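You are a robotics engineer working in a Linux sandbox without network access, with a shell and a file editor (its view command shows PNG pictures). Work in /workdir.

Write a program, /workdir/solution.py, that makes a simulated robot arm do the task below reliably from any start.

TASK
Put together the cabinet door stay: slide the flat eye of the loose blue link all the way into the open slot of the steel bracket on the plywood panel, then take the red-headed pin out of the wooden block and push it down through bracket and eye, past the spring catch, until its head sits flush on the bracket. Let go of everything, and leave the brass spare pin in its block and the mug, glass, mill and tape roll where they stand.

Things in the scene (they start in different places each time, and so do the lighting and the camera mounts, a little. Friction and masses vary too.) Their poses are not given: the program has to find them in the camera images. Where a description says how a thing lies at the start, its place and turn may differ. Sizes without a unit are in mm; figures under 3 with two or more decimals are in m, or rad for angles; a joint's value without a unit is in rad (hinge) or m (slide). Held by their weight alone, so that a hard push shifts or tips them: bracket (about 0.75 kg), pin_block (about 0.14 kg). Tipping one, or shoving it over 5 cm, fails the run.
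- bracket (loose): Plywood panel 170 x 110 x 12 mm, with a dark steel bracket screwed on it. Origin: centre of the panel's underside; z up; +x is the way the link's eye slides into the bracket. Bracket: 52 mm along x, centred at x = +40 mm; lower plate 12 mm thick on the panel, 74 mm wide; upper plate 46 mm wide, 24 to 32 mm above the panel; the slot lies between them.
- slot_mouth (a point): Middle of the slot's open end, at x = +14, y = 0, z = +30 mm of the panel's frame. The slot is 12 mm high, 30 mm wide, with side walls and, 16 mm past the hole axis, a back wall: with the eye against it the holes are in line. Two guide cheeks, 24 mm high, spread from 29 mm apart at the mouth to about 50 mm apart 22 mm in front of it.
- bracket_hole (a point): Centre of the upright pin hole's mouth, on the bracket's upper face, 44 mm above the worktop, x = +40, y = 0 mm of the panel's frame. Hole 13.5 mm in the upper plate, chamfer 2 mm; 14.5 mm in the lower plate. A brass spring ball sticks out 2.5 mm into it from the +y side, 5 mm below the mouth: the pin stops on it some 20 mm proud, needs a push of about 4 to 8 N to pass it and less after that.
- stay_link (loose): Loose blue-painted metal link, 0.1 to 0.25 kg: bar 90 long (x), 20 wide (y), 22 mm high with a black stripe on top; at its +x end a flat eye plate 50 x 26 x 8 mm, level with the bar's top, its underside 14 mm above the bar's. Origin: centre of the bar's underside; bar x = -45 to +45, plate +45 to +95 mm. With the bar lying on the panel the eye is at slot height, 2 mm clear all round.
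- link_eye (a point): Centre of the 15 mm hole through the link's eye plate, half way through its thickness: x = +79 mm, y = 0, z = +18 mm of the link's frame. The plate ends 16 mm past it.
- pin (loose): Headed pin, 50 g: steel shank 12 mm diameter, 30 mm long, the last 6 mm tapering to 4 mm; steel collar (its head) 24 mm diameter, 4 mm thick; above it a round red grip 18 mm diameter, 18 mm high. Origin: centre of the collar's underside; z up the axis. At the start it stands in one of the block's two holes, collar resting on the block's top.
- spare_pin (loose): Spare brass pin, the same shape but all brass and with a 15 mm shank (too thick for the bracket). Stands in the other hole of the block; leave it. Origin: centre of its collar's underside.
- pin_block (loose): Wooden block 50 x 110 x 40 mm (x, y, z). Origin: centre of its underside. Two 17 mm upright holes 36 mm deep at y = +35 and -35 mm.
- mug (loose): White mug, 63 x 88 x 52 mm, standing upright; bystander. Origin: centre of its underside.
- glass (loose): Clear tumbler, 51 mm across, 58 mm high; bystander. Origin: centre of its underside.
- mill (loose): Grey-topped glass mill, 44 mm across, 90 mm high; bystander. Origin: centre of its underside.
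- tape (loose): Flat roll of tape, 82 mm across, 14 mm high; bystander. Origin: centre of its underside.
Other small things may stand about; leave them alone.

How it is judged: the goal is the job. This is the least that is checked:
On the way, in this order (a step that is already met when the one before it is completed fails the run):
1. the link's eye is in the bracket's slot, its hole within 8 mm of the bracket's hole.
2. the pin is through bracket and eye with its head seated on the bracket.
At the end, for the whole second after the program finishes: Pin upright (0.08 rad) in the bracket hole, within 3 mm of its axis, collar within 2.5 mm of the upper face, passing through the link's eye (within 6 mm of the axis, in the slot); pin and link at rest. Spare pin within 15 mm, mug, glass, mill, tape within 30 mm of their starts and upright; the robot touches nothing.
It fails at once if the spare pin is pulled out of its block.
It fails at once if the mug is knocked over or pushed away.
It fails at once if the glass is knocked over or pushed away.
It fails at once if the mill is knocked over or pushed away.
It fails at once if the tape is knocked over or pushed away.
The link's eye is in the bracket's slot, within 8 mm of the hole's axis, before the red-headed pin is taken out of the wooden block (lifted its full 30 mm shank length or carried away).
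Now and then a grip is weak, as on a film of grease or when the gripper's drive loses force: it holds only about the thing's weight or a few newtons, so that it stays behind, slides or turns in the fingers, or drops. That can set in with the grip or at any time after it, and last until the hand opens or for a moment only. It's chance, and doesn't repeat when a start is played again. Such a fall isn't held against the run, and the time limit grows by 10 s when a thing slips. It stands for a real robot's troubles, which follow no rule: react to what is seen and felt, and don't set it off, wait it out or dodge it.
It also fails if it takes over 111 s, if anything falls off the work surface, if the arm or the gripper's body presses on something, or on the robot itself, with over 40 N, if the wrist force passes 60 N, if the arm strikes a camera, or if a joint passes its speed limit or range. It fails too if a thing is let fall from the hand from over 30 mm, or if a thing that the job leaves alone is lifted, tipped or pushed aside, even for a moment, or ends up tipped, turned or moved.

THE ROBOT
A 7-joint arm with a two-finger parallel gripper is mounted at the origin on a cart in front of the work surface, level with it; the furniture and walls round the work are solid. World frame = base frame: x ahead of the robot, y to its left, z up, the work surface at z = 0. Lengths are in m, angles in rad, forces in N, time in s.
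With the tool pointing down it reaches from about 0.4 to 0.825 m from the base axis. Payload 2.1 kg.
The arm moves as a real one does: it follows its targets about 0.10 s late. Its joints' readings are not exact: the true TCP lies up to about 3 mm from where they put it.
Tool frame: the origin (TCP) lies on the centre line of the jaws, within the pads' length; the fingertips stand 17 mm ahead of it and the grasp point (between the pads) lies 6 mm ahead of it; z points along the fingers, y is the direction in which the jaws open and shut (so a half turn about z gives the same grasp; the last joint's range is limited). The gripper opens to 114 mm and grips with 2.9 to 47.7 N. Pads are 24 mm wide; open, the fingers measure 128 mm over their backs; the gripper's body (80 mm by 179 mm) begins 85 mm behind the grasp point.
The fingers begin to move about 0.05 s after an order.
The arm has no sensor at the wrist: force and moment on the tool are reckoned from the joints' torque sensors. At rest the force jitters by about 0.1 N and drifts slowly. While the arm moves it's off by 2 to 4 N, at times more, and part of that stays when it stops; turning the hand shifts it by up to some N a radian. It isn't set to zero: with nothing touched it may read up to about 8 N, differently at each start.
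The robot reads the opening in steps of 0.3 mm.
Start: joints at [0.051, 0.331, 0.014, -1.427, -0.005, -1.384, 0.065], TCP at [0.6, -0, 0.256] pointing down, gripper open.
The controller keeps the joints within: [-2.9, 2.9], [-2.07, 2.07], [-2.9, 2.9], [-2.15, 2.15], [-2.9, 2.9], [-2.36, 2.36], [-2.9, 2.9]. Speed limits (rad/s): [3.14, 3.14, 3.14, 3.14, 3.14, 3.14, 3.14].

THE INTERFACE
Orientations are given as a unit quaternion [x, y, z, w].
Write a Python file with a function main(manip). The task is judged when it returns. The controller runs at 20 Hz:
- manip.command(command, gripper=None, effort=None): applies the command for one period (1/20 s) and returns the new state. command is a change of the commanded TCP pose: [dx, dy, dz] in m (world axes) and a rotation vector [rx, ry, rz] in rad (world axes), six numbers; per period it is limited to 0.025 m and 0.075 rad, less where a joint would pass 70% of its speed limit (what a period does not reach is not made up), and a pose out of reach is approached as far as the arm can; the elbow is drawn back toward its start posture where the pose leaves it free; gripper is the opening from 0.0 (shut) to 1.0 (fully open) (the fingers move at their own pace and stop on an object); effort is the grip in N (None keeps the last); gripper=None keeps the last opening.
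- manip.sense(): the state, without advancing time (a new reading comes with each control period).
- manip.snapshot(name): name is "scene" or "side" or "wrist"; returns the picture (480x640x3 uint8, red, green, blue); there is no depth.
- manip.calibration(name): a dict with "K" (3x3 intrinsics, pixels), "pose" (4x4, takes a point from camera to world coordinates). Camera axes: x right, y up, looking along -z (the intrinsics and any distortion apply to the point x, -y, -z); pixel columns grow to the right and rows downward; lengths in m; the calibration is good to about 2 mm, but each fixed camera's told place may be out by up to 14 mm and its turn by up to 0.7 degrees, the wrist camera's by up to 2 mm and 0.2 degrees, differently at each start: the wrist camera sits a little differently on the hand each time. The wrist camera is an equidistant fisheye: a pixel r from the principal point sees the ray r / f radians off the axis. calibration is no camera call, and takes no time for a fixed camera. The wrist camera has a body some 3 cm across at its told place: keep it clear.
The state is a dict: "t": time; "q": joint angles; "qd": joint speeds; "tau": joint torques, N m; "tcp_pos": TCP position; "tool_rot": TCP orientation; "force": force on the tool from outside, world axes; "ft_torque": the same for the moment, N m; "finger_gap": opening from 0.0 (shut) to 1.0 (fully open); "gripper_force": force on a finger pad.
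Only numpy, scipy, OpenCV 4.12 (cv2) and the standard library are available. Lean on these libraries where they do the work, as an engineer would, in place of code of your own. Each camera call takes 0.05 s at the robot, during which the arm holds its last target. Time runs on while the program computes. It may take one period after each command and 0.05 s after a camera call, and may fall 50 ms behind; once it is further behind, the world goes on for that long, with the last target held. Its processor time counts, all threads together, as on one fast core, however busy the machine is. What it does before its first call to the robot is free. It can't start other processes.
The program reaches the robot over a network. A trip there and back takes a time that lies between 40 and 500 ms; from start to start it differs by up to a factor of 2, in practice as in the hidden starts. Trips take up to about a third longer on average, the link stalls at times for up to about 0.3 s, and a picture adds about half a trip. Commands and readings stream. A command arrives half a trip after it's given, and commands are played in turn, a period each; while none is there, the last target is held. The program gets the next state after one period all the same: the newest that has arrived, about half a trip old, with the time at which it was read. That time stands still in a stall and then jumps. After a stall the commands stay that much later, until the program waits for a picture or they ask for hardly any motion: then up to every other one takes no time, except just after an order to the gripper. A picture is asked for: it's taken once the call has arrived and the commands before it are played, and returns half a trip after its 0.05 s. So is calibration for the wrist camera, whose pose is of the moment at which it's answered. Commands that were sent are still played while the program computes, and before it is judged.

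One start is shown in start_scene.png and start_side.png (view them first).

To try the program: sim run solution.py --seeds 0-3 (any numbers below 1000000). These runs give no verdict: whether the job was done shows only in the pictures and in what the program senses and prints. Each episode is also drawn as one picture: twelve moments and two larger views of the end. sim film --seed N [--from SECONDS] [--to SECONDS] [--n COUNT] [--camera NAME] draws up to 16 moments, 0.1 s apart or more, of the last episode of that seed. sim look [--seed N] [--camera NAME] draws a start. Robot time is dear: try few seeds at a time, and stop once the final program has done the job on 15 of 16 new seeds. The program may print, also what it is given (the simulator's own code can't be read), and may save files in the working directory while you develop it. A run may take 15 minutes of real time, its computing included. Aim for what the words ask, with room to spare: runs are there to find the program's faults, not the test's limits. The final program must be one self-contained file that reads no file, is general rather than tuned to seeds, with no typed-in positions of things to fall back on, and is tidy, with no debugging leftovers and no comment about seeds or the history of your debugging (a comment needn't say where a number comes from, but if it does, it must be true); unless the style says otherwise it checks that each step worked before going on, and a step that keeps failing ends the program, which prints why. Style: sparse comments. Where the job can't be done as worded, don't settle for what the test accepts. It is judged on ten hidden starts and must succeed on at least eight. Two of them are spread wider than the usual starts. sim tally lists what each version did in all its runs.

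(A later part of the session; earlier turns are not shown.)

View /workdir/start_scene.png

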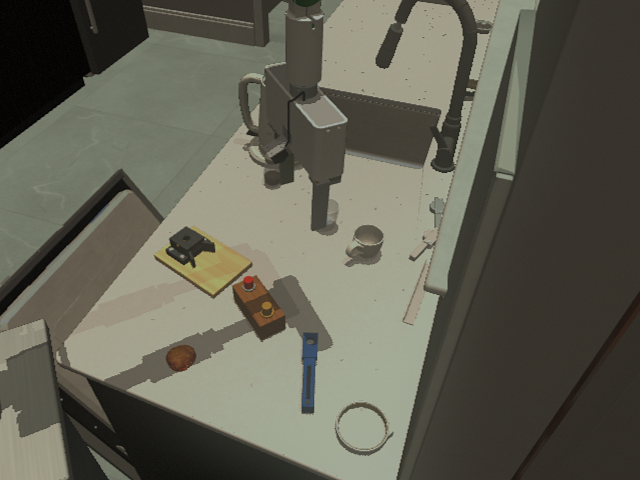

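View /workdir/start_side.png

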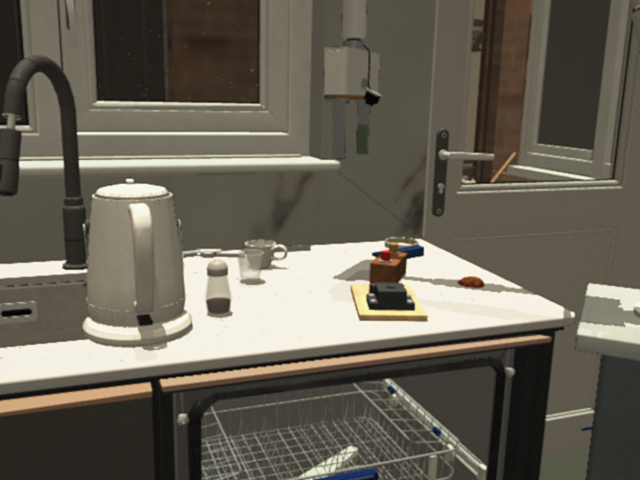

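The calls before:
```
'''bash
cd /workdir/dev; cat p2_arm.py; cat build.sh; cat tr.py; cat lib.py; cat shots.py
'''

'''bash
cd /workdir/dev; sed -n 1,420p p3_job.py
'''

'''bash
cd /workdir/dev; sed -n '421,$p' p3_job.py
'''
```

```text


# ---------------------------------------------------------------- arm

PERIOD = 0.05
STROKE = 114 * MM
YAW_RANGE = 2.75
FORCE_LIMIT = 30.0
START = downward((0.6, 0.0, 0.256), 0.0)
SHOULDER, UPPER_ARM, FOREARM, WRIST_TO_TCP = 0.214 * UP, 0.475, 0.452, 0.323

# The wall behind the worktop and its window sill, as distances along WALL_NORMAL.
WALL_NORMAL = unit(np.array([1.0, -1.0, 0.0]))
WALL, SILL = 0.660, 0.632
SILL_START, SILL_UNDERSIDE = 0.33, 0.15
HAND_RADIUS = 0.10

HAND_POINTS = np.array([(x, y, z) for x in (-42, 0, 42) for y in (-90, -45, 0, 45, 90) for z in (-79, -120, -170)]
                       + [(x, y, z) for x in (52, 90) for y in (-12, 26) for z in (-143, -180)]) * MM
FINGER_POINTS = np.array([(x, y, z) for x in (-12, 0, 12) for y in (-24, -10, 10, 24) for z in range(17, -80, -8)]) * MM


def wall_gap(hand):
    points = apply(hand, HAND_POINTS)
    at_sill = (points @ np.cross(UP, WALL_NORMAL) > SILL_START) & (points[:, 2] > SILL_UNDERSIDE)
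    return (np.where(at_sill, SILL, WALL) - points @ WALL_NORMAL).min()


def lean_and_twist(hand):
    """A hand's lean from pointing down, and its yaw away from the direction out of the base."""
    lean = unit(np.cross(-UP, hand[:3, 2])) * np.arccos(np.clip(-hand[2, 2], -1, 1))
    return lean, wrap(yaw_of(pose(rotvec=-lean) @ hand) - np.arctan2(hand[1, 3], hand[0, 3]))


def within_reach(hand):
    """Whether an elbow-up arm can hold this pose well inside its joints' ranges."""
    to_wrist = apply(hand, (0, 0, -WRIST_TO_TCP)) - SHOULDER
    span = norm(to_wrist)
    if not 0.453 < span < 0.88:
        return False
    elbow_axis = unit(np.cross(UP, to_wrist))
    bend = np.arccos((FOREARM ** 2 + span ** 2 - UPPER_ARM ** 2) / (2 * FOREARM * span))
    forearm = Rotation.from_rotvec(bend * elbow_axis).apply(unit(to_wrist))
    wrist_axis = unit(np.cross(forearm, hand[:3, 2]))
    roll, pitch, twist = np.arccos(np.clip(
        [elbow_axis @ wrist_axis, forearm @ hand[:3, 2], -wrist_axis @ hand[:3, 1]], -1, 1))
    return roll < 2.5 and 0.35 < pitch < 2.2 and twist < 2.7


def blend(start, goal, share):
    (lean0, twist0), (lean1, twist1) = lean_and_twist(start), lean_and_twist(goal)
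    position = start[:3, 3] + share * (goal[:3, 3] - start[:3, 3])
    yaw = np.arctan2(position[1], position[0]) + twist0 + share * (twist1 - twist0)
    return pose(position, lean0 + share * (lean1 - lean0)) @ downward((0, 0, 0), yaw)


def distance_between(a, b):
    """Shift plus the turn's sweep at 0.1 m."""
    return norm(a[:3, 3] - b[:3, 3]) + 0.1 * norm(rotvec_of(inv(a) @ b))


def backed_off(hand, distance):
    return hand @ shift(z=-distance)


class Arm:
    def __init__(self, manip):
        self.manip = manip
        self.scene, self.wrist = manip.calibration("scene"), manip.calibration("wrist")
        self.state = manip.sense()
        self.mount = inv(self.hand) @ self.wrist["pose"]
        self.target = START if distance_between(START, self.hand) < 10 * MM else self.hand
        self.held_width, self.effort = None, 0.0

    @property
    def hand(self):
        return pose(self.state["tcp_pos"], Rotation.from_quat(self.state["tool_rot"]).as_rotvec())

    @property
    def gap(self):
        return self.state["finger_gap"] * STROKE

    @property
    def force(self):
        return np.array(self.state["force"])

    def step(self, target=None, **gripper):
        target = self.target if target is None else target
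        change = np.r_[target[:3, 3] - self.target[:3, 3], rotvec_of(target @ inv(self.target))]
        self.state = self.manip.command(change, **gripper)
        self.target = target
        if self.held_width is not None and self.gap < self.held_width - 4 * MM:
            self.held_width = None
            raise Setback("it slipped out of the fingers")

    def wait(self, seconds):
        for _ in range(round(seconds / PERIOD)):
            self.step()

    def settle(self, touching=False):
        """Hold until the hand is on target or at rest."""
        recent = []
        for count in range(30):
            self.step()
            recent = recent[-4:] + [(self.state["t"], self.hand)]
            if count >= 2 and all(distance_between(hand, self.target) < 0.7 * MM for _, hand in recent[-2:]):
                return
            (then, earlier), (now, latest) = recent[0], recent[-1]
            if count >= 12 and now - then > 0.15 and distance_between(earlier, latest) < 0.2 * MM:
                break
        # More than joint friction explains: the controller has dropped part of a move.
        if not touching and distance_between(self.hand, self.target) > 4 * MM:
            trace("REBASE", (self.hand[:3, 3] - self.target[:3, 3]) * 1e3)
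            self.target = self.hand

    def move(self, goal, speed=0.35, touch=None):
        """Straight move. Returns True if it ended early because it met over touch newtons of resistance."""
        start, unloaded = self.target, self.force
        (lean0, twist0), (lean1, twist1) = lean_and_twist(start), lean_and_twist(goal)
        length, angle = norm(goal[:3, 3] - start[:3, 3]), abs(twist1 - twist0) + 1.5 * norm(lean1 - lean0)
        cruise = max(length / speed, angle / 1.2, np.sqrt(length / 0.9), np.sqrt(angle / 4), PERIOD)
        ramp = max(length / 0.9, angle / 4) / cruise
        rates = np.convolve(*(np.ones(int(seconds / PERIOD) + 1) for seconds in (cruise, ramp)))
        for share in np.cumsum(rates) / rates.sum():
            self.step(blend(start, goal, share))
            if touch is not None and (unloaded - self.force) @ unit(goal[:3, 3] - start[:3, 3]) > touch:
                return True
            if norm(self.force) > FORCE_LIMIT and norm(self.force) > norm(unloaded) + 10:
                self.yield_to_contact()
                raise Setback("the hand ran into something")
        return False

    def push_to(self, goal, speed):
        """Move against light resistance, aiming past the goal by as much as the arm gives."""
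        way = unit(goal[:3, 3] - self.target[:3, 3])
        extra = 2 * MM
        for _ in range(2):
            stopped = self.move(shift(*extra * way) @ goal, speed, touch=12)
            self.settle(touching=True)
            short = (goal[:3, 3] - self.hand[:3, 3]) @ way
            if stopped or short < 1 * MM:
                return
            extra += min(short + 1 * MM, 6 * MM)

    def yield_to_contact(self):
        start, contact = self.target, self.hand
        for share in (0.25, 0.5, 0.75, 1):
            self.step(blend(start, contact, share))
        self.wait(0.2)

    def travel(self, goal, height=0.10, speed=0.35):
        """Go to a pose over the things on the worktop, turning only where the wall leaves room."""
        def lifted(hand):
            return backed_off(hand, max(height - hand[2, 3], 0) / max(-hand[2, 2], 0.7))

        def off_wall(hand):
            return shift(*-WALL_NORMAL * max(hand[:3, 3] @ WALL_NORMAL + HAND_RADIUS - SILL, 0)) @ hand

        route = [lifted(self.target), lifted(goal), goal]
        if min(wall_gap(blend(*route[:2], share)) for share in np.linspace(0.05, 0.95, 15)) < 0:
            route[1:1] = off_wall(route[0]), off_wall(route[1])
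        for waypoint in route:
            if distance_between(self.target, waypoint) > 0.5 * MM:
                self.move(waypoint, speed)

    def open(self, gap):
        self.held_width = None
        self.step(gripper=gap / STROKE)
        for _ in range(30):
            if self.gap > gap - 3 * MM:
                return
            self.step()

    def grasp(self, width, effort):
        self.effort, opening, gaps = effort, self.gap, {}
        self.step(gripper=0.0, effort=effort)
        for _ in range(40):
            self.step()
            gaps[self.state["t"]] = self.gap
            latest = list(gaps.values())[-3:]
            if len(latest) == 3 and np.ptp(latest) < 0.5 * MM and self.gap < opening - 3 * MM:
                break
        if abs(self.gap - width) > 3 * MM:
            raise Setback(f"the fingers shut at {self.gap / MM:.0f} mm instead of {width / MM:.0f} mm")
        self.held_width = self.gap

    def grip_is_weak(self):
        return self.state["gripper_force"] < 0.5 * self.effort

    def snapshot(self):
        image = self.manip.snapshot("wrist")
        self.state = self.manip.sense()
        return View(image, self.wrist["K"], self.hand @ self.mount, self.hand, self.gap)

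    def look(self, touching=False):
        self.settle(touching)
        return self.snapshot()

    def look_from_afar(self):
        return View(self.manip.snapshot("scene"), self.scene["K"], self.scene["pose"])
cd /workdir/dev
cat p1_vision.py p2_arm.py p3_job.py tr.py > sol.py
cat sol.py $1 rec.py > run.py

_R=[None]
def trace(name, f, frame=np.eye(4)):
    t='%5.1f #%d'%(_R[0].sense()['t'], len(_R[0].shots)-1) if _R[0] else ''
    if isinstance(f, Fit):
        T=frame@f.pose; print('  ',t,name, (T[:3,3]*1e3).round(1), rotvec_of(T).round(3), '%.2f %d'%(f.support,f.count))
    else: print('  ',t,name, np.round(f,2))
import pickle,glob,numpy as np,cv2
from scipy.spatial.transform import Rotation as R
from mont import mont
from dbg import draw
np.set_printoptions(precision=4,suppress=True,linewidth=160)
def load(S,tag):
    log,shots,cals=pickle.load(open(sorted(glob.glob('/workdir/dev/rec/*%s*'%tag))[-1],'rb'))
    H=lambda s:S.pose(s['tcp_pos'],R.from_quat(s['tool_rot']).as_rotvec())
    C={c[0]:c for c in cals[::-1]}
    mount=S.inv(H(C['wrist'][2]))@C['wrist'][1]['pose']
    V=[S.View(im,C[n][1]['K'],H(s)@mount,H(s),s['finger_gap']*.114) if n=='wrist' else S.View(im,C[n][1]['K'],C[n][1]['pose']) for n,im,s,k in shots]
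    return log,[s[1] for s in shots],V
def crop(o,u,sc,r=60):
    u=np.clip(u,r,[640-r,480-r]); x,y=(np.array(u)*sc).astype(int); return o[y-r*sc:y+r*sc,x-r*sc:x+r*sc,::-1]
gam=lambda i:(255*(i/255.)**0.6).astype(np.uint8)
import pickle,sys,cv2,glob
from mont import mont
log,shots,cals=pickle.load(open(glob.glob('rec/*%s*'%sys.argv[1])[-1],'rb'))
idx=[int(a) for a in sys.argv[4:]] or range(len(shots))
ims=[]
for i in idx:
    n,im,st,k=shots[i]; im=im[...,::-1].copy(); cv2.putText(im,'%d t=%.1f'%(i,st['t']),(5,470),0,0.9,(0,255,255),2); ims.append(im)
cv2.imwrite('a.png',mont(ims,int(sys.argv[2]),float(sys.argv[3])))
```

```text


# ---------------------------------------------------------------- job

GRIP, LIGHT_GRIP = 35.0, 12.0
OPENING = 34 * MM
LINK_WIDTH, PIN_WIDTH, COLLAR_WIDTH = 20.5 * MM, 18 * MM, 24 * MM
LINK_HOME = shift(HOLE[0] - EYE[0], 0, PANEL_TOP)
LINK_AT_MOUTH = shift(-48 * MM) @ LINK_HOME
LANE_END = apply(LINK_AT_MOUTH, (-45 * MM, 0, 0))
MUG_REACH, BLOCK_REACH = 57 * MM, 95 * MM
PANEL_SHIFT_LIMIT = 19 * MM
CARRY_HEIGHT = 70 * MM
SLIDING_GAP = 1.2 * MM
PIN_SHANK = 30 * MM
PIN_GRIP_HEIGHT = 24 * MM
CATCH_FORCE = 8.0
TURNING_HEIGHT = 0.15
GOOD_FIT = 0.75


def link_grasp(link):
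    """Hand pose on the link, leaning as little as the wall allows, and the link's pose in that hand."""
    along = link[:3, 0]
    frame = pose(apply(link, LINK_HOLD), yaw_of(link) * UP) @ pose(rotvec=(0, -np.arcsin(along[2]), 0))
    options = [(np.hypot(pitch, 2.5 * roll) + 12 * reverse, np.radians(pitch), np.radians(roll), reverse)
               for pitch in range(-28, 29, 4) for roll in range(-15, 16, 3) for reverse in (0, 1)]
    for _, pitch, roll, reverse in sorted(options):
        drop = 17 * np.cos(pitch) + 12 * abs(np.sin(pitch)) + 15 * abs(np.sin(roll))
        in_frame = pose((0, 0, (drop - 6) * MM), (0, pitch, 0)) @ downward((0, 0, 0), np.pi * reverse)
        hand = frame @ pose(rotvec=(roll, 0, 0)) @ in_frame
        if (abs(lean_and_twist(hand)[1]) < YAW_RANGE
                and all(wall_gap(backed_off(hand, d)) > 0 for d in (0, 0.03, 0.06, 0.09))):
            return hand, inv(in_frame) @ rolled(quarters_of(link))
    raise Setback("the link is too close to the wall to grasp")


def rolling_places(quarters):
    """Poses across the panel that leave a tumbled link room to roll over, each with the way it rolls."""
    rearward, forward = (-38 * MM, -1), (-70 * MM, 1)
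    options = ((rearward, 1), (rearward, -1)) if quarters == 2 else ((rearward, quarters), (forward, -quarters))
    return [(level((x, 0, PANEL_TOP + LINK_HOLD[2]), turn * np.pi / 2) @ rolled(quarters), way)
            for (x, way), turn in options]


def upright_grasp(position, yaw):
    """Hand pose pointing down at a place, turned as little from yaw as the wall allows."""
    for turn in sorted(np.arange(-3.1, 3.15, 0.1), key=abs):
        hand = downward(position, yaw + turn)
        if (abs(lean_and_twist(hand)[1]) < YAW_RANGE
                and all(wall_gap(backed_off(hand, d)) > 0 for d in (0, 0.03, 0.06))):
            return hand
    raise Setback("the pin is too close to the wall to grasp")


def lying_grasp(pin, lean, camera_low):
    """Hand pose with the pads' lower corners on a lying pin's collar, leaning back over its head."""
    heading = np.arctan2(-pin[1, 2], -pin[0, 2])
    past = 6 * MM
    beside = min(12 * MM, (9.5 * MM - past * np.cos(lean)) / max(np.sin(lean), 1e-6))
    frame = level(apply(pin, 2 * MM * UP), heading) @ pose(rotvec=(0, -lean, 0))
    return frame @ downward((12 * MM - beside, 0, 17 * MM - past), np.pi * camera_low)


def raised(hand):
    return shift(z=TURNING_HEIGHT - hand[2, 3]) @ hand


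def in_slot(link_on_panel):
    """Whether the link lies on the panel with its tip between the cheeks or beyond."""
    tip = apply(link_on_panel, (95 * MM, 0, 0))
    return (tip[0] > -4 * MM and abs(tip[1]) < 12 * MM and abs(tip[2] - PANEL_TOP) < 4 * MM
            and abs(yaw_of(link_on_panel)) < 0.2 and tilt_of(link_on_panel) < 0.04)


class Job:
    def __init__(self, manip):
        self.arm = Arm(manip)
        self.panel = self.link = self.pin = self.block = None
        self.panel_goal = self.pin_hole = None
        self.pin_pressed = False

    def run(self):
        crowded = self.survey()
        if crowded:
            self.repeat(self.clear_lane, "making room behind the panel")
        self.repeat(self.advance_link, "putting the link in the slot")
        self.repeat(self.advance_pin, "putting the pin in")
        self.arm.move(backed_off(self.arm.target, 0.03))

    def repeat(self, advance, what):
        setbacks = []
        for _ in range(10):
            try:
                if advance():
                    return
            except Setback as setback:
                setbacks.append(str(setback))
                print(f"{self.arm.state['t']:.1f} s, {what}: {setback}")
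                self.let_go()
            if len(setbacks) == 6:
                break
        raise Setback(f"{what} keeps failing: {setbacks[-1] if setbacks else 'it never gets all the way in'}")

    def let_go(self):
        """Set down whatever is still in the fingers where the hand is, and open."""
        arm = self.arm
        if arm.held_width is not None:
            arm.held_width = None
            if arm.move(shift(z=min(0.02 - arm.target[2, 3], 0)) @ arm.target, 0.015, touch=5):
                arm.yield_to_contact()
        arm.open(OPENING)

    def approach(self, hand):
        self.arm.move(backed_off(hand, 0.03))
        self.arm.move(hand, 0.06)
        self.arm.settle()

    def release(self):
        self.arm.open(OPENING)
        self.arm.wait(0.15)
        self.arm.move(backed_off(self.arm.target, 0.02), 0.05)

    # ------------------------------------------------------------ finding things

    def survey(self):
        """First rough poses. Returns whether something may stand where the link's tail will come down."""
        arm = self.arm
        view, afar = arm.snapshot(), arm.look_from_afar()
        arm.step(gripper=OPENING / STROKE)
        near = fit(view, PANEL, search_panel(view)[0], FREE_FLAT)
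        self.panel, score = search_panel(afar)
        if near.support > GOOD_FIT and (score < 0.5 or distance_between(near.pose, self.panel) < 0.08):
            self.panel = near.pose
        elif score < 0.35:
            raise Setback("the panel is not in sight")
        links = [search_link(v, patch) for v in (view, afar) for patch in blobs(v, BLUE, 0.018, 3e-4)[:1]]
        if links:
            self.link = links[0][0] if links[0][1] > 0.65 else max(links, key=lambda found: found[1])[0]
        pins = blobs(view, RED, 0.055, 6e-5) + blobs(afar, RED, 0.055, 6e-5)
        if pins:
            self.pin = level(pins[0] * (1, 1, 0) + BLOCK_TOP * UP, 0)
        lane_end = apply(self.panel, LANE_END)
        nearby = [(centre, MUG_REACH) for centre in round_things(view)] + [(pin, BLOCK_REACH) for pin in pins[:1]]
        return not pins or any(norm((centre - lane_end)[:2]) < reach + 0.03 for centre, reach in nearby)

    def seek(self, colour, least_area, name):
        """Look over the whole worktop for a lost thing; returns the view and its place."""
        arm = self.arm
        here = upright_grasp((*arm.target[:2, 3], 0.19), yaw_of(arm.target))
        for hand in (here, downward((0.53, 0.05, 0.25), 0.0), downward((0.47, -0.10, 0.25), 0.0)):
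            arm.travel(hand)
            for look in (arm.look, arm.look_from_afar):
                view = look()
                patches = blobs(view, colour, 0.02, least_area)
                if patches:
                    return view, patches[0]
        raise Setback(f"the {name} is not in sight")

    def measure_panel(self, view, others):
        found = fit(view, PANEL, self.panel, FREE_UPRIGHT, others)
        if found.support < 0.85:
            rough = search_panel(view, self.panel[:3, 3], others)[0]
            found = max(found, fit(view, PANEL, rough, FREE_UPRIGHT, others), key=lambda f: f.support)
        trace("panel", found)
        if found.support < GOOD_FIT or found.count < 40 or abs(found.pose[2, 3]) > 8 * MM:
            raise Setback("the bracket cannot be made out")
        self.panel = found.pose

    def over_panel(self, point, margin=0.0):
        return (np.abs(apply(inv(self.panel), point)[:2]) < PANEL[0].half[:2] + margin).all()

    def lies_flat(self, link):
        floor = PANEL_TOP * self.over_panel(apply(link, LINK_HOLD))
        return tilt_of(link) < 0.01 and abs(link[2, 3] - floor) < 7 * MM

    def measure_link(self, view):
        """The link's fit from a view near it, whether it lies flat, aslant or in the slot; or None."""
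        patches = blobs(view, BLUE, 0.022, 3e-4)
        if not patches:
            return None
        if in_slot(inv(self.panel) @ self.link):
            self.measure_panel(view, [(LINK, self.link)])
            start = self.link.copy()
            start[2, 3] = self.panel[2, 3] + PANEL_TOP
            found = fit(view, LINK, level(start[:3, 3], yaw_of(start)), FREE_FLAT, [(PANEL, self.panel)])
            trace("link in slot", found)
            if found.support > 0.9:
                return found
        others = []
        if self.over_panel(patches[0], 0.08):
            others = [(PANEL, self.panel)]
        floor = PANEL_TOP * self.over_panel(patches[0])
        rough = search_link(view, patches[0], floor, others)[0]
        flat = fit(view, LINK, rough, FREE_UPRIGHT, others)
        trace("link", flat)
        if flat.support > 0.93 and self.lies_flat(flat.pose):
            return flat
        reverse = rough @ level((50 * MM, 0, 0), np.pi)
        flat = max(flat, fit(view, LINK, reverse, FREE_UPRIGHT, others), key=lambda f: f.support)
        starts = [flat.pose, rough, reverse] + [search_link(view, patches[0], floor, others, q)[0] for q in (1, -1, 2)]
        fits = [fit(view, LINK, start, FREE_ALL, others, (12, 8, 5, 3, 3)) for start in starts]
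        # Seen from above, a link on its back differs little from an upright one.
        loose = max(fits, key=lambda f: f.support - 0.1 * (quarters_of(f.pose) == 2))
        trace("link flat", flat); trace("link loose", loose); trace("supports", [quarters_of(loose.pose)] + [f.support for f in fits])
        return flat if self.lies_flat(flat.pose) and flat.support > loose.support - 0.08 else loose

    def find_link(self):
        """Leaves the hand above the link and self.link freshly measured."""
        arm = self.arm
        for _ in range(4):
            if self.link is None:
                self.link = search_link(*self.seek(BLUE, 3e-4, "link"))[0]
            hover = backed_off(link_grasp(self.link)[0], 0.08)
            arm.travel(hover)
            found = self.measure_link(arm.look())
            if found is None or not -0.01 < apply(found.pose, LINK_HOLD)[2] < 0.08:
                self.link = None
            elif found.support < 0.65:
                self.link = level(apply(found.pose, LINK_HOLD) * (1, 1, 0), yaw_of(found.pose)) @ shift(-LINK_HOLD[0])
            else:
                self.link = found.pose
                if distance_between(backed_off(link_grasp(self.link)[0], 0.08), hover) < 0.06:
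                    return
        raise Setback("the link cannot be made out")

    # ------------------------------------------------------------ panel

    def lane_shortfall(self, view):
        """How far the panel must move for the link's tail to miss what stands behind it."""
        lane = apply(self.panel, np.array([(x, y, 0) for x in range(-137, -114) for y in (-13, 0, 13)]) * MM)
        blocked = np.zeros(len(lane), bool)
        for centre in round_things(view):
            blocked |= norm((lane - centre)[:, :2], axis=1) < MUG_REACH
        self.measure_block(view, apply(self.panel, LANE_END))
        if self.block is not None:
            blocked |= (np.abs(apply(inv(self.block), lane))[:, :2] < BLOCK[0].half[:2]).all(1)
        reach = apply(inv(self.panel), lane[blocked])[:, 0]
        return min(reach.max() + 5 * MM - LANE_END[0], PANEL_SHIFT_LIMIT) if blocked.any() else 0.0

    def clear_lane(self):
        """Ease the panel forward, away from what stands behind it; True once there is room."""
        arm = self.arm
        arm.travel(upright_grasp(apply(self.panel, (-0.13, 0, 0.19)), yaw_of(self.panel)))
        view = arm.look()
        self.measure_panel(view, [])
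        if self.panel_goal is None:
            self.panel_goal = apply(self.panel, (self.lane_shortfall(view), 0, 0))
        remaining = apply(inv(self.panel), self.panel_goal)[0]
        trace("lane", [remaining * 1e3])
        if remaining < 3 * MM:
            return True
        at_mouth = self.panel @ downward((2 * MM, 0, 48 * MM), 0)
        arm.step(gripper=0.0)
        arm.travel(at_mouth @ shift(-8 * MM, 0, -0.05))
        self.approach(at_mouth @ shift(-8 * MM))
        arm.push_to(at_mouth @ shift(remaining), 0.012)
        self.panel = self.panel @ shift(apply(inv(at_mouth), arm.hand[:3, 3])[0])
        arm.move(arm.hand @ shift(-6 * MM), 0.04)
        arm.move(backed_off(arm.target, 0.04), 0.1)
        arm.open(OPENING)
        return False

    # ------------------------------------------------------------ link

    def advance_link(self):
        """One look at the link and what follows from it; True once it is all the way in."""
        arm = self.arm
        self.find_link()
        if quarters_of(self.link):
            self.right_link()
            return False
        on_panel = inv(self.panel) @ self.link
        miss = apply(on_panel, EYE) - HOLE
        trace("eye miss", miss * 1e3)
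        if in_slot(on_panel) and miss[0] > -1.2 * MM and abs(miss[1]) < 3 * MM:
            return True
        hand, held = link_grasp(self.link)
        # The slide needs a level link and the camera on the eye's side; else the link is laid down first.
        can_slide = self.lies_flat(self.link) and held[0, 0] > 0
        held = self.take_link(hand, held)
        if in_slot(on_panel):
            arm.move(shift(z=arm.hand[2, 3] + SLIDING_GAP - hand[2, 3]) @ hand)
        else:
            held, slipped = self.carry_link(held, LINK_AT_MOUTH)
            can_slide = can_slide and not slipped
        if can_slide:
            self.slide_link(held)
        self.release()
        return False

    def take_link(self, hand, held):
        arm = self.arm
        arm.travel(backed_off(hand, 0.08))
        self.approach(hand)
        arm.grasp(LINK_WIDTH, GRIP)
        return inv(shift(*arm.hand[:3, 3] - hand[:3, 3]) @ hand) @ hand @ held

    def link_in_hand(self, view, held):
        """The link's pose in the fingers as now seen, and whether it has shifted in them."""
        expected = view.hand @ held
        frame = expected @ inv(rolled(quarters_of(expected)))
        firm = fit(view, LINK, expected, FREE_FLAT, spans=(6, 3, 3), axes=frame[:3, :3])
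        trace("held firm", firm, inv(expected))
        if firm.support > GOOD_FIT and norm((inv(expected) @ firm.pose)[:3, 3]) < 5 * MM:
            return inv(view.hand) @ firm.pose, False
        loose = firm
        for pitch in (0, 0.2, -0.2, 0.4, -0.4):
            start = frame @ pose(rotvec=(0, pitch, 0)) @ inv(frame) @ expected
            loose = max(loose, fit(view, LINK, start, FREE_PITCH, axes=frame[:3, :3]), key=lambda f: f.support)
            if loose.support > 0.88:
                break
        trace("held slipped", loose, inv(expected))
        if loose.support < 0.65 or norm(rotvec_of(inv(expected) @ loose.pose)) > 0.5:
            raise Setback("the link has turned in the fingers")
        return inv(view.hand) @ loose.pose, True

    def carry_link(self, held, place):
        """Lift the link and lay it at a place on the panel."""
        arm = self.arm
        taken_from = arm.target
        arm.move(backed_off(taken_from, CARRY_HEIGHT / -taken_from[2, 2]), 0.15)
        try:
            if self.link_in_hand(arm.snapshot(), held)[1] or arm.grip_is_weak():
                raise Setback("the link is not held firmly")
        except Setback:
            if arm.held_width is not None:
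                arm.move(backed_off(taken_from, 0.04), 0.06)
            raise
        self.link = None
        hand = place @ inv(held)
        into_view = 0.04 * (hand[0, 0] < -0.5)
        arm.travel(self.panel @ shift(into_view, 0, CARRY_HEIGHT - PANEL_TOP) @ hand, height=0.08, speed=0.2)
        view = arm.look()
        held, slipped = self.link_in_hand(view, held)
        self.measure_panel(view, [(LINK, view.hand @ held)])
        self.link = self.panel @ place
        hand = self.link @ inv(held)
        arm.move(shift(z=0.045) @ hand, 0.15)
        arm.move(shift(z=(8 if slipped else 4) * MM) @ hand, 0.08)
        arm.settle()
        return inv(self.touch_down(hand)) @ self.link, slipped

    def touch_down(self, hand):
        """Lower the link until the panel stops it, then hold it just clear."""
        arm = self.arm
        touched = arm.move(shift(z=-7 * MM) @ hand, 0.008, touch=4)
        arm.wait(0.3)
        height = arm.hand[2, 3] - hand[2, 3]
        trace("touch", [touched, height * 1e3, (arm.hand[2, 3] - arm.target[2, 3]) * 1e3])
        arm.move(shift(z=height + SLIDING_GAP) @ hand, 0.02)
        if height > 9 * MM:
            raise Setback("the link came down on the bracket")
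        return shift(z=height) @ hand

    def slide_link(self, held):
        """Slide the held link along the panel until its eye meets the back wall."""
        arm = self.arm

        def eye_at(x):
            goal = self.panel @ shift(x) @ LINK_HOME @ inv(held)
            goal[2, 3] = arm.target[2, 3]
            return goal

        def eye_x():
            return apply(inv(self.panel) @ arm.target @ held, EYE)[0] - HOLE[0]

        if eye_x() < -36 * MM:
            arm.move(eye_at(eye_x()), 0.02)
            arm.move(eye_at(-32 * MM), 0.02, touch=10)
            view = arm.look(touching=True)
            self.measure_panel(view, [(LINK, view.hand @ held)])
            found = fit(view, LINK, view.hand @ held, FREE_FLAT, [(PANEL, self.panel)])
            trace("entered", found, inv(self.panel))
            self.link = found.pose
            if found.support < GOOD_FIT or apply(inv(self.panel) @ found.pose, EYE)[0] - HOLE[0] < -39 * MM:
                arm.move(shift(*-8 * MM * self.panel[:3, 0]) @ arm.target, 0.03)
                raise Setback("the eye did not enter the slot")
            held = inv(view.hand) @ found.pose
        if not arm.move(eye_at(max(eye_x(), -8 * MM)), 0.04, touch=10):
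            arm.push_to(eye_at(0.0), 0.015)
        trace("slid", [*apply(inv(self.panel) @ arm.hand @ held, EYE) * 1e3, *arm.force])
        arm.yield_to_contact()
        self.link = self.panel @ LINK_HOME

    def right_link(self):
        """Bring a tumbled link onto the panel or, once it is there, roll it a quarter turn."""
        places = rolling_places(quarters_of(self.link))
        for place, way in places:
            if distance_between(inv(self.panel) @ self.link, place) < 0.045:
                return self.roll_link(way * self.panel[:3, 0])
        hand, held = link_grasp(self.link)
        for place, _ in places:
            if abs(lean_and_twist(self.panel @ place @ inv(held))[1]) < YAW_RANGE:
                self.carry_link(self.take_link(hand, held), place)
                return self.release()
        raise Setback("the tumbled link cannot be turned over")

    def roll_link(self, way):
        """Press on the link's top edge with the fingertips and draw it over in an arc."""
        arm = self.arm
        across = unit(np.cross(UP, self.link[:3, 0]))
        across *= np.sign(across @ way)
        centre = apply(self.link, LINK_HOLD)
        radius = 21 * MM
        tips = (*(centre + 19 * MM * across)[:2], self.panel[2, 3] + PANEL_TOP + radius + 17 * MM)
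        hand = min((downward(tips, np.arctan2(side[1], side[0])) for side in (across, -across)),
                   key=lambda T: abs(lean_and_twist(T)[1]))
        arm.step(gripper=0.02 / STROKE)
        arm.travel(backed_off(hand, 0.04))
        self.approach(backed_off(hand, 6 * MM))
        arm.move(shift(z=-7 * MM) @ hand, 0.006, touch=3)
        arm.wait(0.3)
        trace("roll touch", (arm.hand[:3, 3] - hand[:3, 3]) * 1e3)
        hand[2, 3] = min(arm.hand[2, 3] - 1 * MM, hand[2, 3] + 2 * MM)
        for angle in np.linspace(0, 1.2, 36):
            arm.step(shift(*radius * (np.sin(angle) * across + (np.cos(angle) - 1) * UP)) @ hand)
        arm.move(shift(*0.012 * across) @ arm.target, 0.02)
        self.link = level(centre * (1, 1, 0) + radius * across + PANEL_TOP * UP, yaw_of(self.link))
        arm.move(backed_off(arm.target, 0.04), 0.08)
```

```text
        arm.open(OPENING)

    # ------------------------------------------------------------ pin

    def fixtures(self):
        return [(PANEL, self.panel), (LINK, self.link)]

    def pin_in_bracket(self, view):
        """The pin's fit if it stands in the bracket's hole, else None."""
        self.measure_panel(view, [(LINK, self.link), (PIN, self.pin)])
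        found = max((fit(view, PIN, self.panel @ shift(*HOLE + proud * UP), (2,), self.fixtures(), (6, 3))
                     for proud in (0, 0.01, 0.02)), key=lambda f: f.support)
        found = fit(view, PIN, found.pose, (0, 1), self.fixtures(), (6, 3))
        trace("pin in bracket", found, inv(self.panel))
        off_axis = norm(apply(inv(self.panel), found.pose[:3, 3])[:2] - HOLE[:2])
        return found if found.support > 0.55 and off_axis < 5 * MM else None

    def measure_block(self, view, near, others=()):
        rough = search(view, WOOD, BLOCK_PATTERN, BLOCK_TOP, 3 * MM, around(near, 0.12),
                       [(PANEL, self.panel), *others])[0]
        found = fit(view, BLOCK, rough, FREE_UPRIGHT, others)
        trace("block", found)
        if found.support > GOOD_FIT and found.count > 30 and abs(found.pose[2, 3]) < 6 * MM:
            self.block = found.pose

    def pin_in_block(self, view, top):
        """The pin's fit if it stands in one of the block's holes, else None."""
        if self.block is not None and norm((top - self.block[:3, 3])[:2]) > 0.10:
            return None
        self.measure_block(view, top)
        if self.block is None:
            return None
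        start = level((*top[:2], self.block[2, 3] + BLOCK_TOP), 0)
        found = fit(view, PIN, start, (0, 1), [(BLOCK[:1], self.block)])
        trace("pin in block", found, inv(self.block))
        misses = norm(apply(self.block, BLOCK_HOLES) - found.pose[:3, 3], axis=1)
        if found.support < 0.55 or misses.min() > 6 * MM:
            return None
        self.pin_hole = BLOCK_HOLES[misses.argmin()]
        return found

    def pin_on_its_side(self, view, top):
        """The pin's fit if it lies on the worktop or on one of the parts, else None."""
        others = self.fixtures() + [(BLOCK[:1], self.block)] * (self.block is not None)
        pixel = view.project(top)
        rays = view.rays(pixel + np.array([(0, 0), (20, 0), (-20, 0), (0, 20), (0, -20)]))
        heights = view.eye[2] + rays[:, 2] * np.minimum(cast(others, view.eye, rays)[0], view.eye[2] / -rays[:, 2])
        floors = [floor for floor in (0, PANEL_TOP, BLOCK_TOP, HOLE[2]) if np.abs(heights - floor).min() < 3 * MM]
        found = max((search_lying_pin(view, pixel, self.panel[2, 3] + floor, others) for floor in floors or [PANEL_TOP]),
                    key=lambda f: f.support)
        trace("pin lying", found); trace("dip", [np.degrees(np.arcsin(found.pose[2, 2]))])
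        return found if found.support > 0.5 else None

    def find_pin(self):
        """Leaves the hand above the pin and self.pin freshly measured; returns where it is."""
        arm = self.arm
        for attempt in range(5):
            if self.pin is None:
                self.pin = level(self.seek(RED, 6e-5, "pin")[1], 0)
            place = self.pin[:3, 3]
            hover = upright_grasp((*place[:2], max(0.11, place[2] + 0.07)), yaw_of(self.panel))
            arm.travel(hover @ shift(-0.015 * min(attempt, 2)))
            view = arm.look()
            tops = blobs(view, RED, max(place[2], 0) + 0.015, 6e-5)
            if not tops:
                self.pin = None
                continue
            if norm((tops[0] - place)[:2]) > 0.04:
                self.pin = level(tops[0] - 0.015 * UP, 0)
                continue
            top = view.on_plane(view.project(tops[0]), 0.055)[0]
            near_hole = norm(apply(inv(self.panel), top)[:2] - HOLE[:2]) < 0.02
            for where, measure in (("bracket", lambda: near_hole and self.pin_in_bracket(view)),
                                   ("block", lambda: self.pin_in_block(view, top)),
                                   ("fallen", lambda: self.pin_on_its_side(view, top))):
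                found = measure()
                if found:
                    self.pin = found.pose
                    return where
        raise Setback("the pin cannot be made out")

    def advance_pin(self):
        """One look at the pin and what follows from it; True once it is seated."""
        arm = self.arm
        where = self.find_pin()
        proud = apply(inv(self.panel), self.pin[:3, 3])[2] - HOLE[2]
        if where == "bracket" and self.pin_pressed and proud < 6 * MM:
            return True
        self.pin_pressed = False
        if where == "fallen":
            self.stand_pin_up()
            return False
        hand = upright_grasp(self.pin[:3, 3] + PIN_GRIP_HEIGHT * UP, yaw_of(arm.target))
        self.approach(hand)
        arm.grasp(PIN_WIDTH, GRIP if where == "block" else LIGHT_GRIP)
        held = inv(shift(z=arm.hand[2, 3] - hand[2, 3]) @ hand) @ level(self.pin[:3, 3], yaw_of(hand))
        if where == "block":
            self.press_pin(self.carry_pin(held), 1.5 * MM)
        else:
            self.press_pin(held, 4.5 * MM)
        return False

    def pin_in_hand(self, view, held):
        """The pin's pose in the fingers as now seen; a shift is taken as a slide downward."""
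        found = fit(view, PIN, view.hand @ held, (2,), spans=(12, 6, 3))
        trace("pin slide", found, inv(view.hand @ held))
        slid = (view.hand @ held)[2, 3] - found.pose[2, 3]
        found = fit(view, PIN, found.pose if slid > 3 * MM else view.hand @ held, (0, 1), spans=(6, 3))
        trace("pin held", found, inv(view.hand @ held))
        return (inv(view.hand) @ found.pose if found.support > 0.5 else held), slid

    def carry_pin(self, held):
        """Draw the pin from the block and bring its tip just above the bracket's hole."""
        arm = self.arm
        view = arm.snapshot()
        found = fit(view, PIN, view.hand @ held, (0, 1), [(BLOCK[:1], shift(z=-BLOCK_TOP) @ self.pin)], (6, 3))
        trace("pin gripped", found, inv(view.hand))
        if found.support > 0.5:
            held = inv(view.hand) @ found.pose
        if arm.grip_is_weak():
            raise Setback("the grip is weak")
        taken_from = arm.target
        arm.move(backed_off(taken_from, PIN_SHANK + 3 * MM), 0.06)
        _, slid = self.pin_in_hand(arm.snapshot(), held)
        if slid > 3 * MM or arm.grip_is_weak():
            arm.move(backed_off(taken_from, max(slid, 0) + 3 * MM), 0.04, touch=6)
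            arm.open(OPENING)
            raise Setback("the pin is not held firmly")

        def above_hole(gap):
            return self.panel @ shift(*HOLE + (PIN_SHANK + gap) * UP) @ inv(held)

        self.pin = None
        arm.travel(above_hole(0.015), height=CARRY_HEIGHT + PIN_SHANK + PIN_GRIP_HEIGHT, speed=0.25)
        self.pin = self.panel @ shift(*HOLE)
        view = arm.look()
        held, _ = self.pin_in_hand(view, held)
        self.measure_panel(view, [(LINK, self.link), (PIN, view.hand @ held)])
        arm.move(above_hole(2 * MM), 0.04)
        arm.settle()
        return held

    def press_pin(self, held, doubt):
        """Push the held pin down until it stops and let go; doubt is how well its height is known."""
        arm = self.arm
        seated = shift(z=apply(self.panel, HOLE)[2] - (arm.target @ held)[2, 3]) @ arm.target
        self.pin = self.panel @ shift(*HOLE)
        unloaded = arm.force
        blocked = arm.move(shift(z=min(3 * MM, arm.target[2, 3] - seated[2, 3])) @ seated, 0.015, touch=CATCH_FORCE + 6)
        while not blocked and arm.target[2, 3] > seated[2, 3] - 10 * MM:
            arm.step(shift(z=-0.3 * MM) @ arm.target)
            blocked = arm.force[2] - unloaded[2] > CATCH_FORCE + 3
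        arm.wait(0.3)
        proud, pressed = arm.hand[2, 3] - seated[2, 3], arm.force[2] - unloaded[2]
        trace("press", [proud * 1e3, pressed, *(arm.force - unloaded)])
        self.pin_pressed = proud < doubt and pressed > CATCH_FORCE + 2
        arm.yield_to_contact()
        self.release()

    # ------------------------------------------------------------ a fallen pin

    def clear_of_parts(self, points):
        spare = self.block @ shift(*self.pin_hole * (-1, -1, 1))
        for model, T in (*self.fixtures(), (BLOCK[:1], self.block), (SPARE_PIN, spare)):
            local = apply(inv(T), points)
            if any((np.abs(local - solid.centre) < solid.half + 1 * MM).all(1).any() for solid in model):
                return False
        return True

    def has_room(self, hand):
        """Whether the arm can take this pose with the open hand clear of the wall and the parts."""
        wrist = apply(hand, (0, 0, -WRIST_TO_TCP))
        return (within_reach(hand) and wall_gap(hand) > 0 and wrist[2] > 0.10 and wrist @ WALL_NORMAL < SILL - 0.08
                and self.clear_of_parts(apply(hand, np.vstack([HAND_POINTS, FINGER_POINTS]))))

    def can_approach(self, hand):
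        return all(self.has_room(backed_off(hand, distance)) for distance in (0, 0.015, 0.03, 0.08))

    def plan_pin_lift(self, pin):
        """A leaning grasp on a fallen pin and a hand pose that holds it upright in the block's hole, or None."""
        hole = apply(self.block, self.pin_hole)
        plans = []
        for lean, camera_low in product((35, 28, 21, 15), (True, False)):
            hand = lying_grasp(pin, np.radians(lean), camera_low)
            if not self.can_approach(hand):
                continue
            clearance = 4 * MM - apply(inv(pin) @ hand, FINGER_POINTS)[:, 2].min()
            for yaw in np.radians(range(0, 360, 15)):
                goal = level(hole + clearance * UP, yaw) @ inv(pin) @ hand
                # The bystanders stand at the back, so the hand should lie out toward the front.
                cost = -lean / 10 - 2 * goal[0, 2] + 1.5 * (not camera_low) + 0.3 * norm(rotvec_of(goal @ inv(hand)))
                plans.append((cost, hand, goal))
        for _, hand, goal in sorted(plans, key=lambda plan: plan[0]):
            route = (blend(raised(hand), raised(goal), share) for share in np.linspace(0, 1, 12))
            if self.has_room(goal) and all(map(self.has_room, route)):
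                return hand, goal
        return None

    def pick_fallen_pin(self, hand):
        arm = self.arm
        arm.travel(backed_off(hand, 0.08))
        self.approach(hand)
        arm.grasp(COLLAR_WIDTH, GRIP)
        arm.move(backed_off(hand, 0.02), 0.06)

    def turn_fallen_pin(self):
        """Turn the pin where it lies to a heading from which it can be stood up."""
        arm = self.arm
        axis = np.array([(0, y, z) for y in (-9, 9) for z in range(-30, 23, 6)]) * MM
        for degrees, camera_low in product((40, -40, 80, -80, 120, -120, 180), (True, False)):
            hand = lying_grasp(self.pin, 0.0, camera_low)
            turn = level(self.pin[:3, 3], np.radians(degrees)) @ shift(*-self.pin[:3, 3])
            if (self.can_approach(hand) and self.can_approach(turn @ hand)
                    and self.clear_of_parts(apply(turn @ self.pin, axis)) and self.plan_pin_lift(turn @ self.pin)):
                break
        else:
            raise Setback("the fallen pin cannot be reached")
        self.pick_fallen_pin(hand)
        arm.move(backed_off(turn @ hand, 0.02))
        arm.move(backed_off(turn @ hand, 1 * MM), 0.03)
        arm.settle(touching=True)
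        self.release()

    def stand_pin_up(self):
        """Pick up the fallen pin with a leaning hand and stand it in the block again."""
        arm = self.arm
        if self.pin_hole is None:
            raise Setback("the pin is not in its block")
        plan = self.plan_pin_lift(self.pin)
        if plan is None:
            return self.turn_fallen_pin()
        hand, goal = plan
        trace("plan", [*lean_and_twist(hand)[0], lean_and_twist(hand)[1], *lean_and_twist(goal)[0], lean_and_twist(goal)[1]])
        held = inv(hand) @ self.pin
        upright = inv(self.block) @ goal @ held
        self.pick_fallen_pin(hand)
        self.pin = None
        arm.move(raised(hand))
        arm.move(raised(goal), 0.22)
        arm.move(shift(z=0.03) @ goal, 0.15)
        view = arm.look()
        found = fit(view, PIN, view.hand @ held, (0, 1, 2, 4), spans=(8, 4, 3))
        trace("pin leaning", found, inv(view.hand @ held))
        if found.support > 0.6:
            held = inv(view.hand) @ found.pose
        found = fit(view, BLOCK, self.block, FREE_FLAT, [(PIN, view.hand @ held)])
        trace("block", found, inv(self.block))
        if found.support > GOOD_FIT:
            self.block = found.pose
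        tip = (0, 0, -PIN_SHANK)
        goal = shift(*apply(self.block @ upright, tip) - apply(goal @ held, tip)) @ goal
        self.pin = self.block @ shift(*self.pin_hole)
        arm.move(shift(z=PIN_SHANK + BLOCK_TOP + 3 * MM - upright[2, 3]) @ goal, 0.05)
        arm.settle()
        if arm.move(goal, 0.015, touch=8):
            arm.yield_to_contact()
        arm.wait(0.3)
        arm.open(OPENING)
        arm.move(shift(z=0.02) @ backed_off(arm.target, 0.02), 0.05)
        arm.move(raised(arm.target))
        arm.move(upright_grasp((*self.pin[:2, 3], TURNING_HEIGHT), yaw_of(self.panel)))


def main(manip):
    try:
        Job(manip).run()
        print("The link is in the slot and the pin is seated.")
    except Setback as setback:
        print(f"Stopped: {setback}")
```

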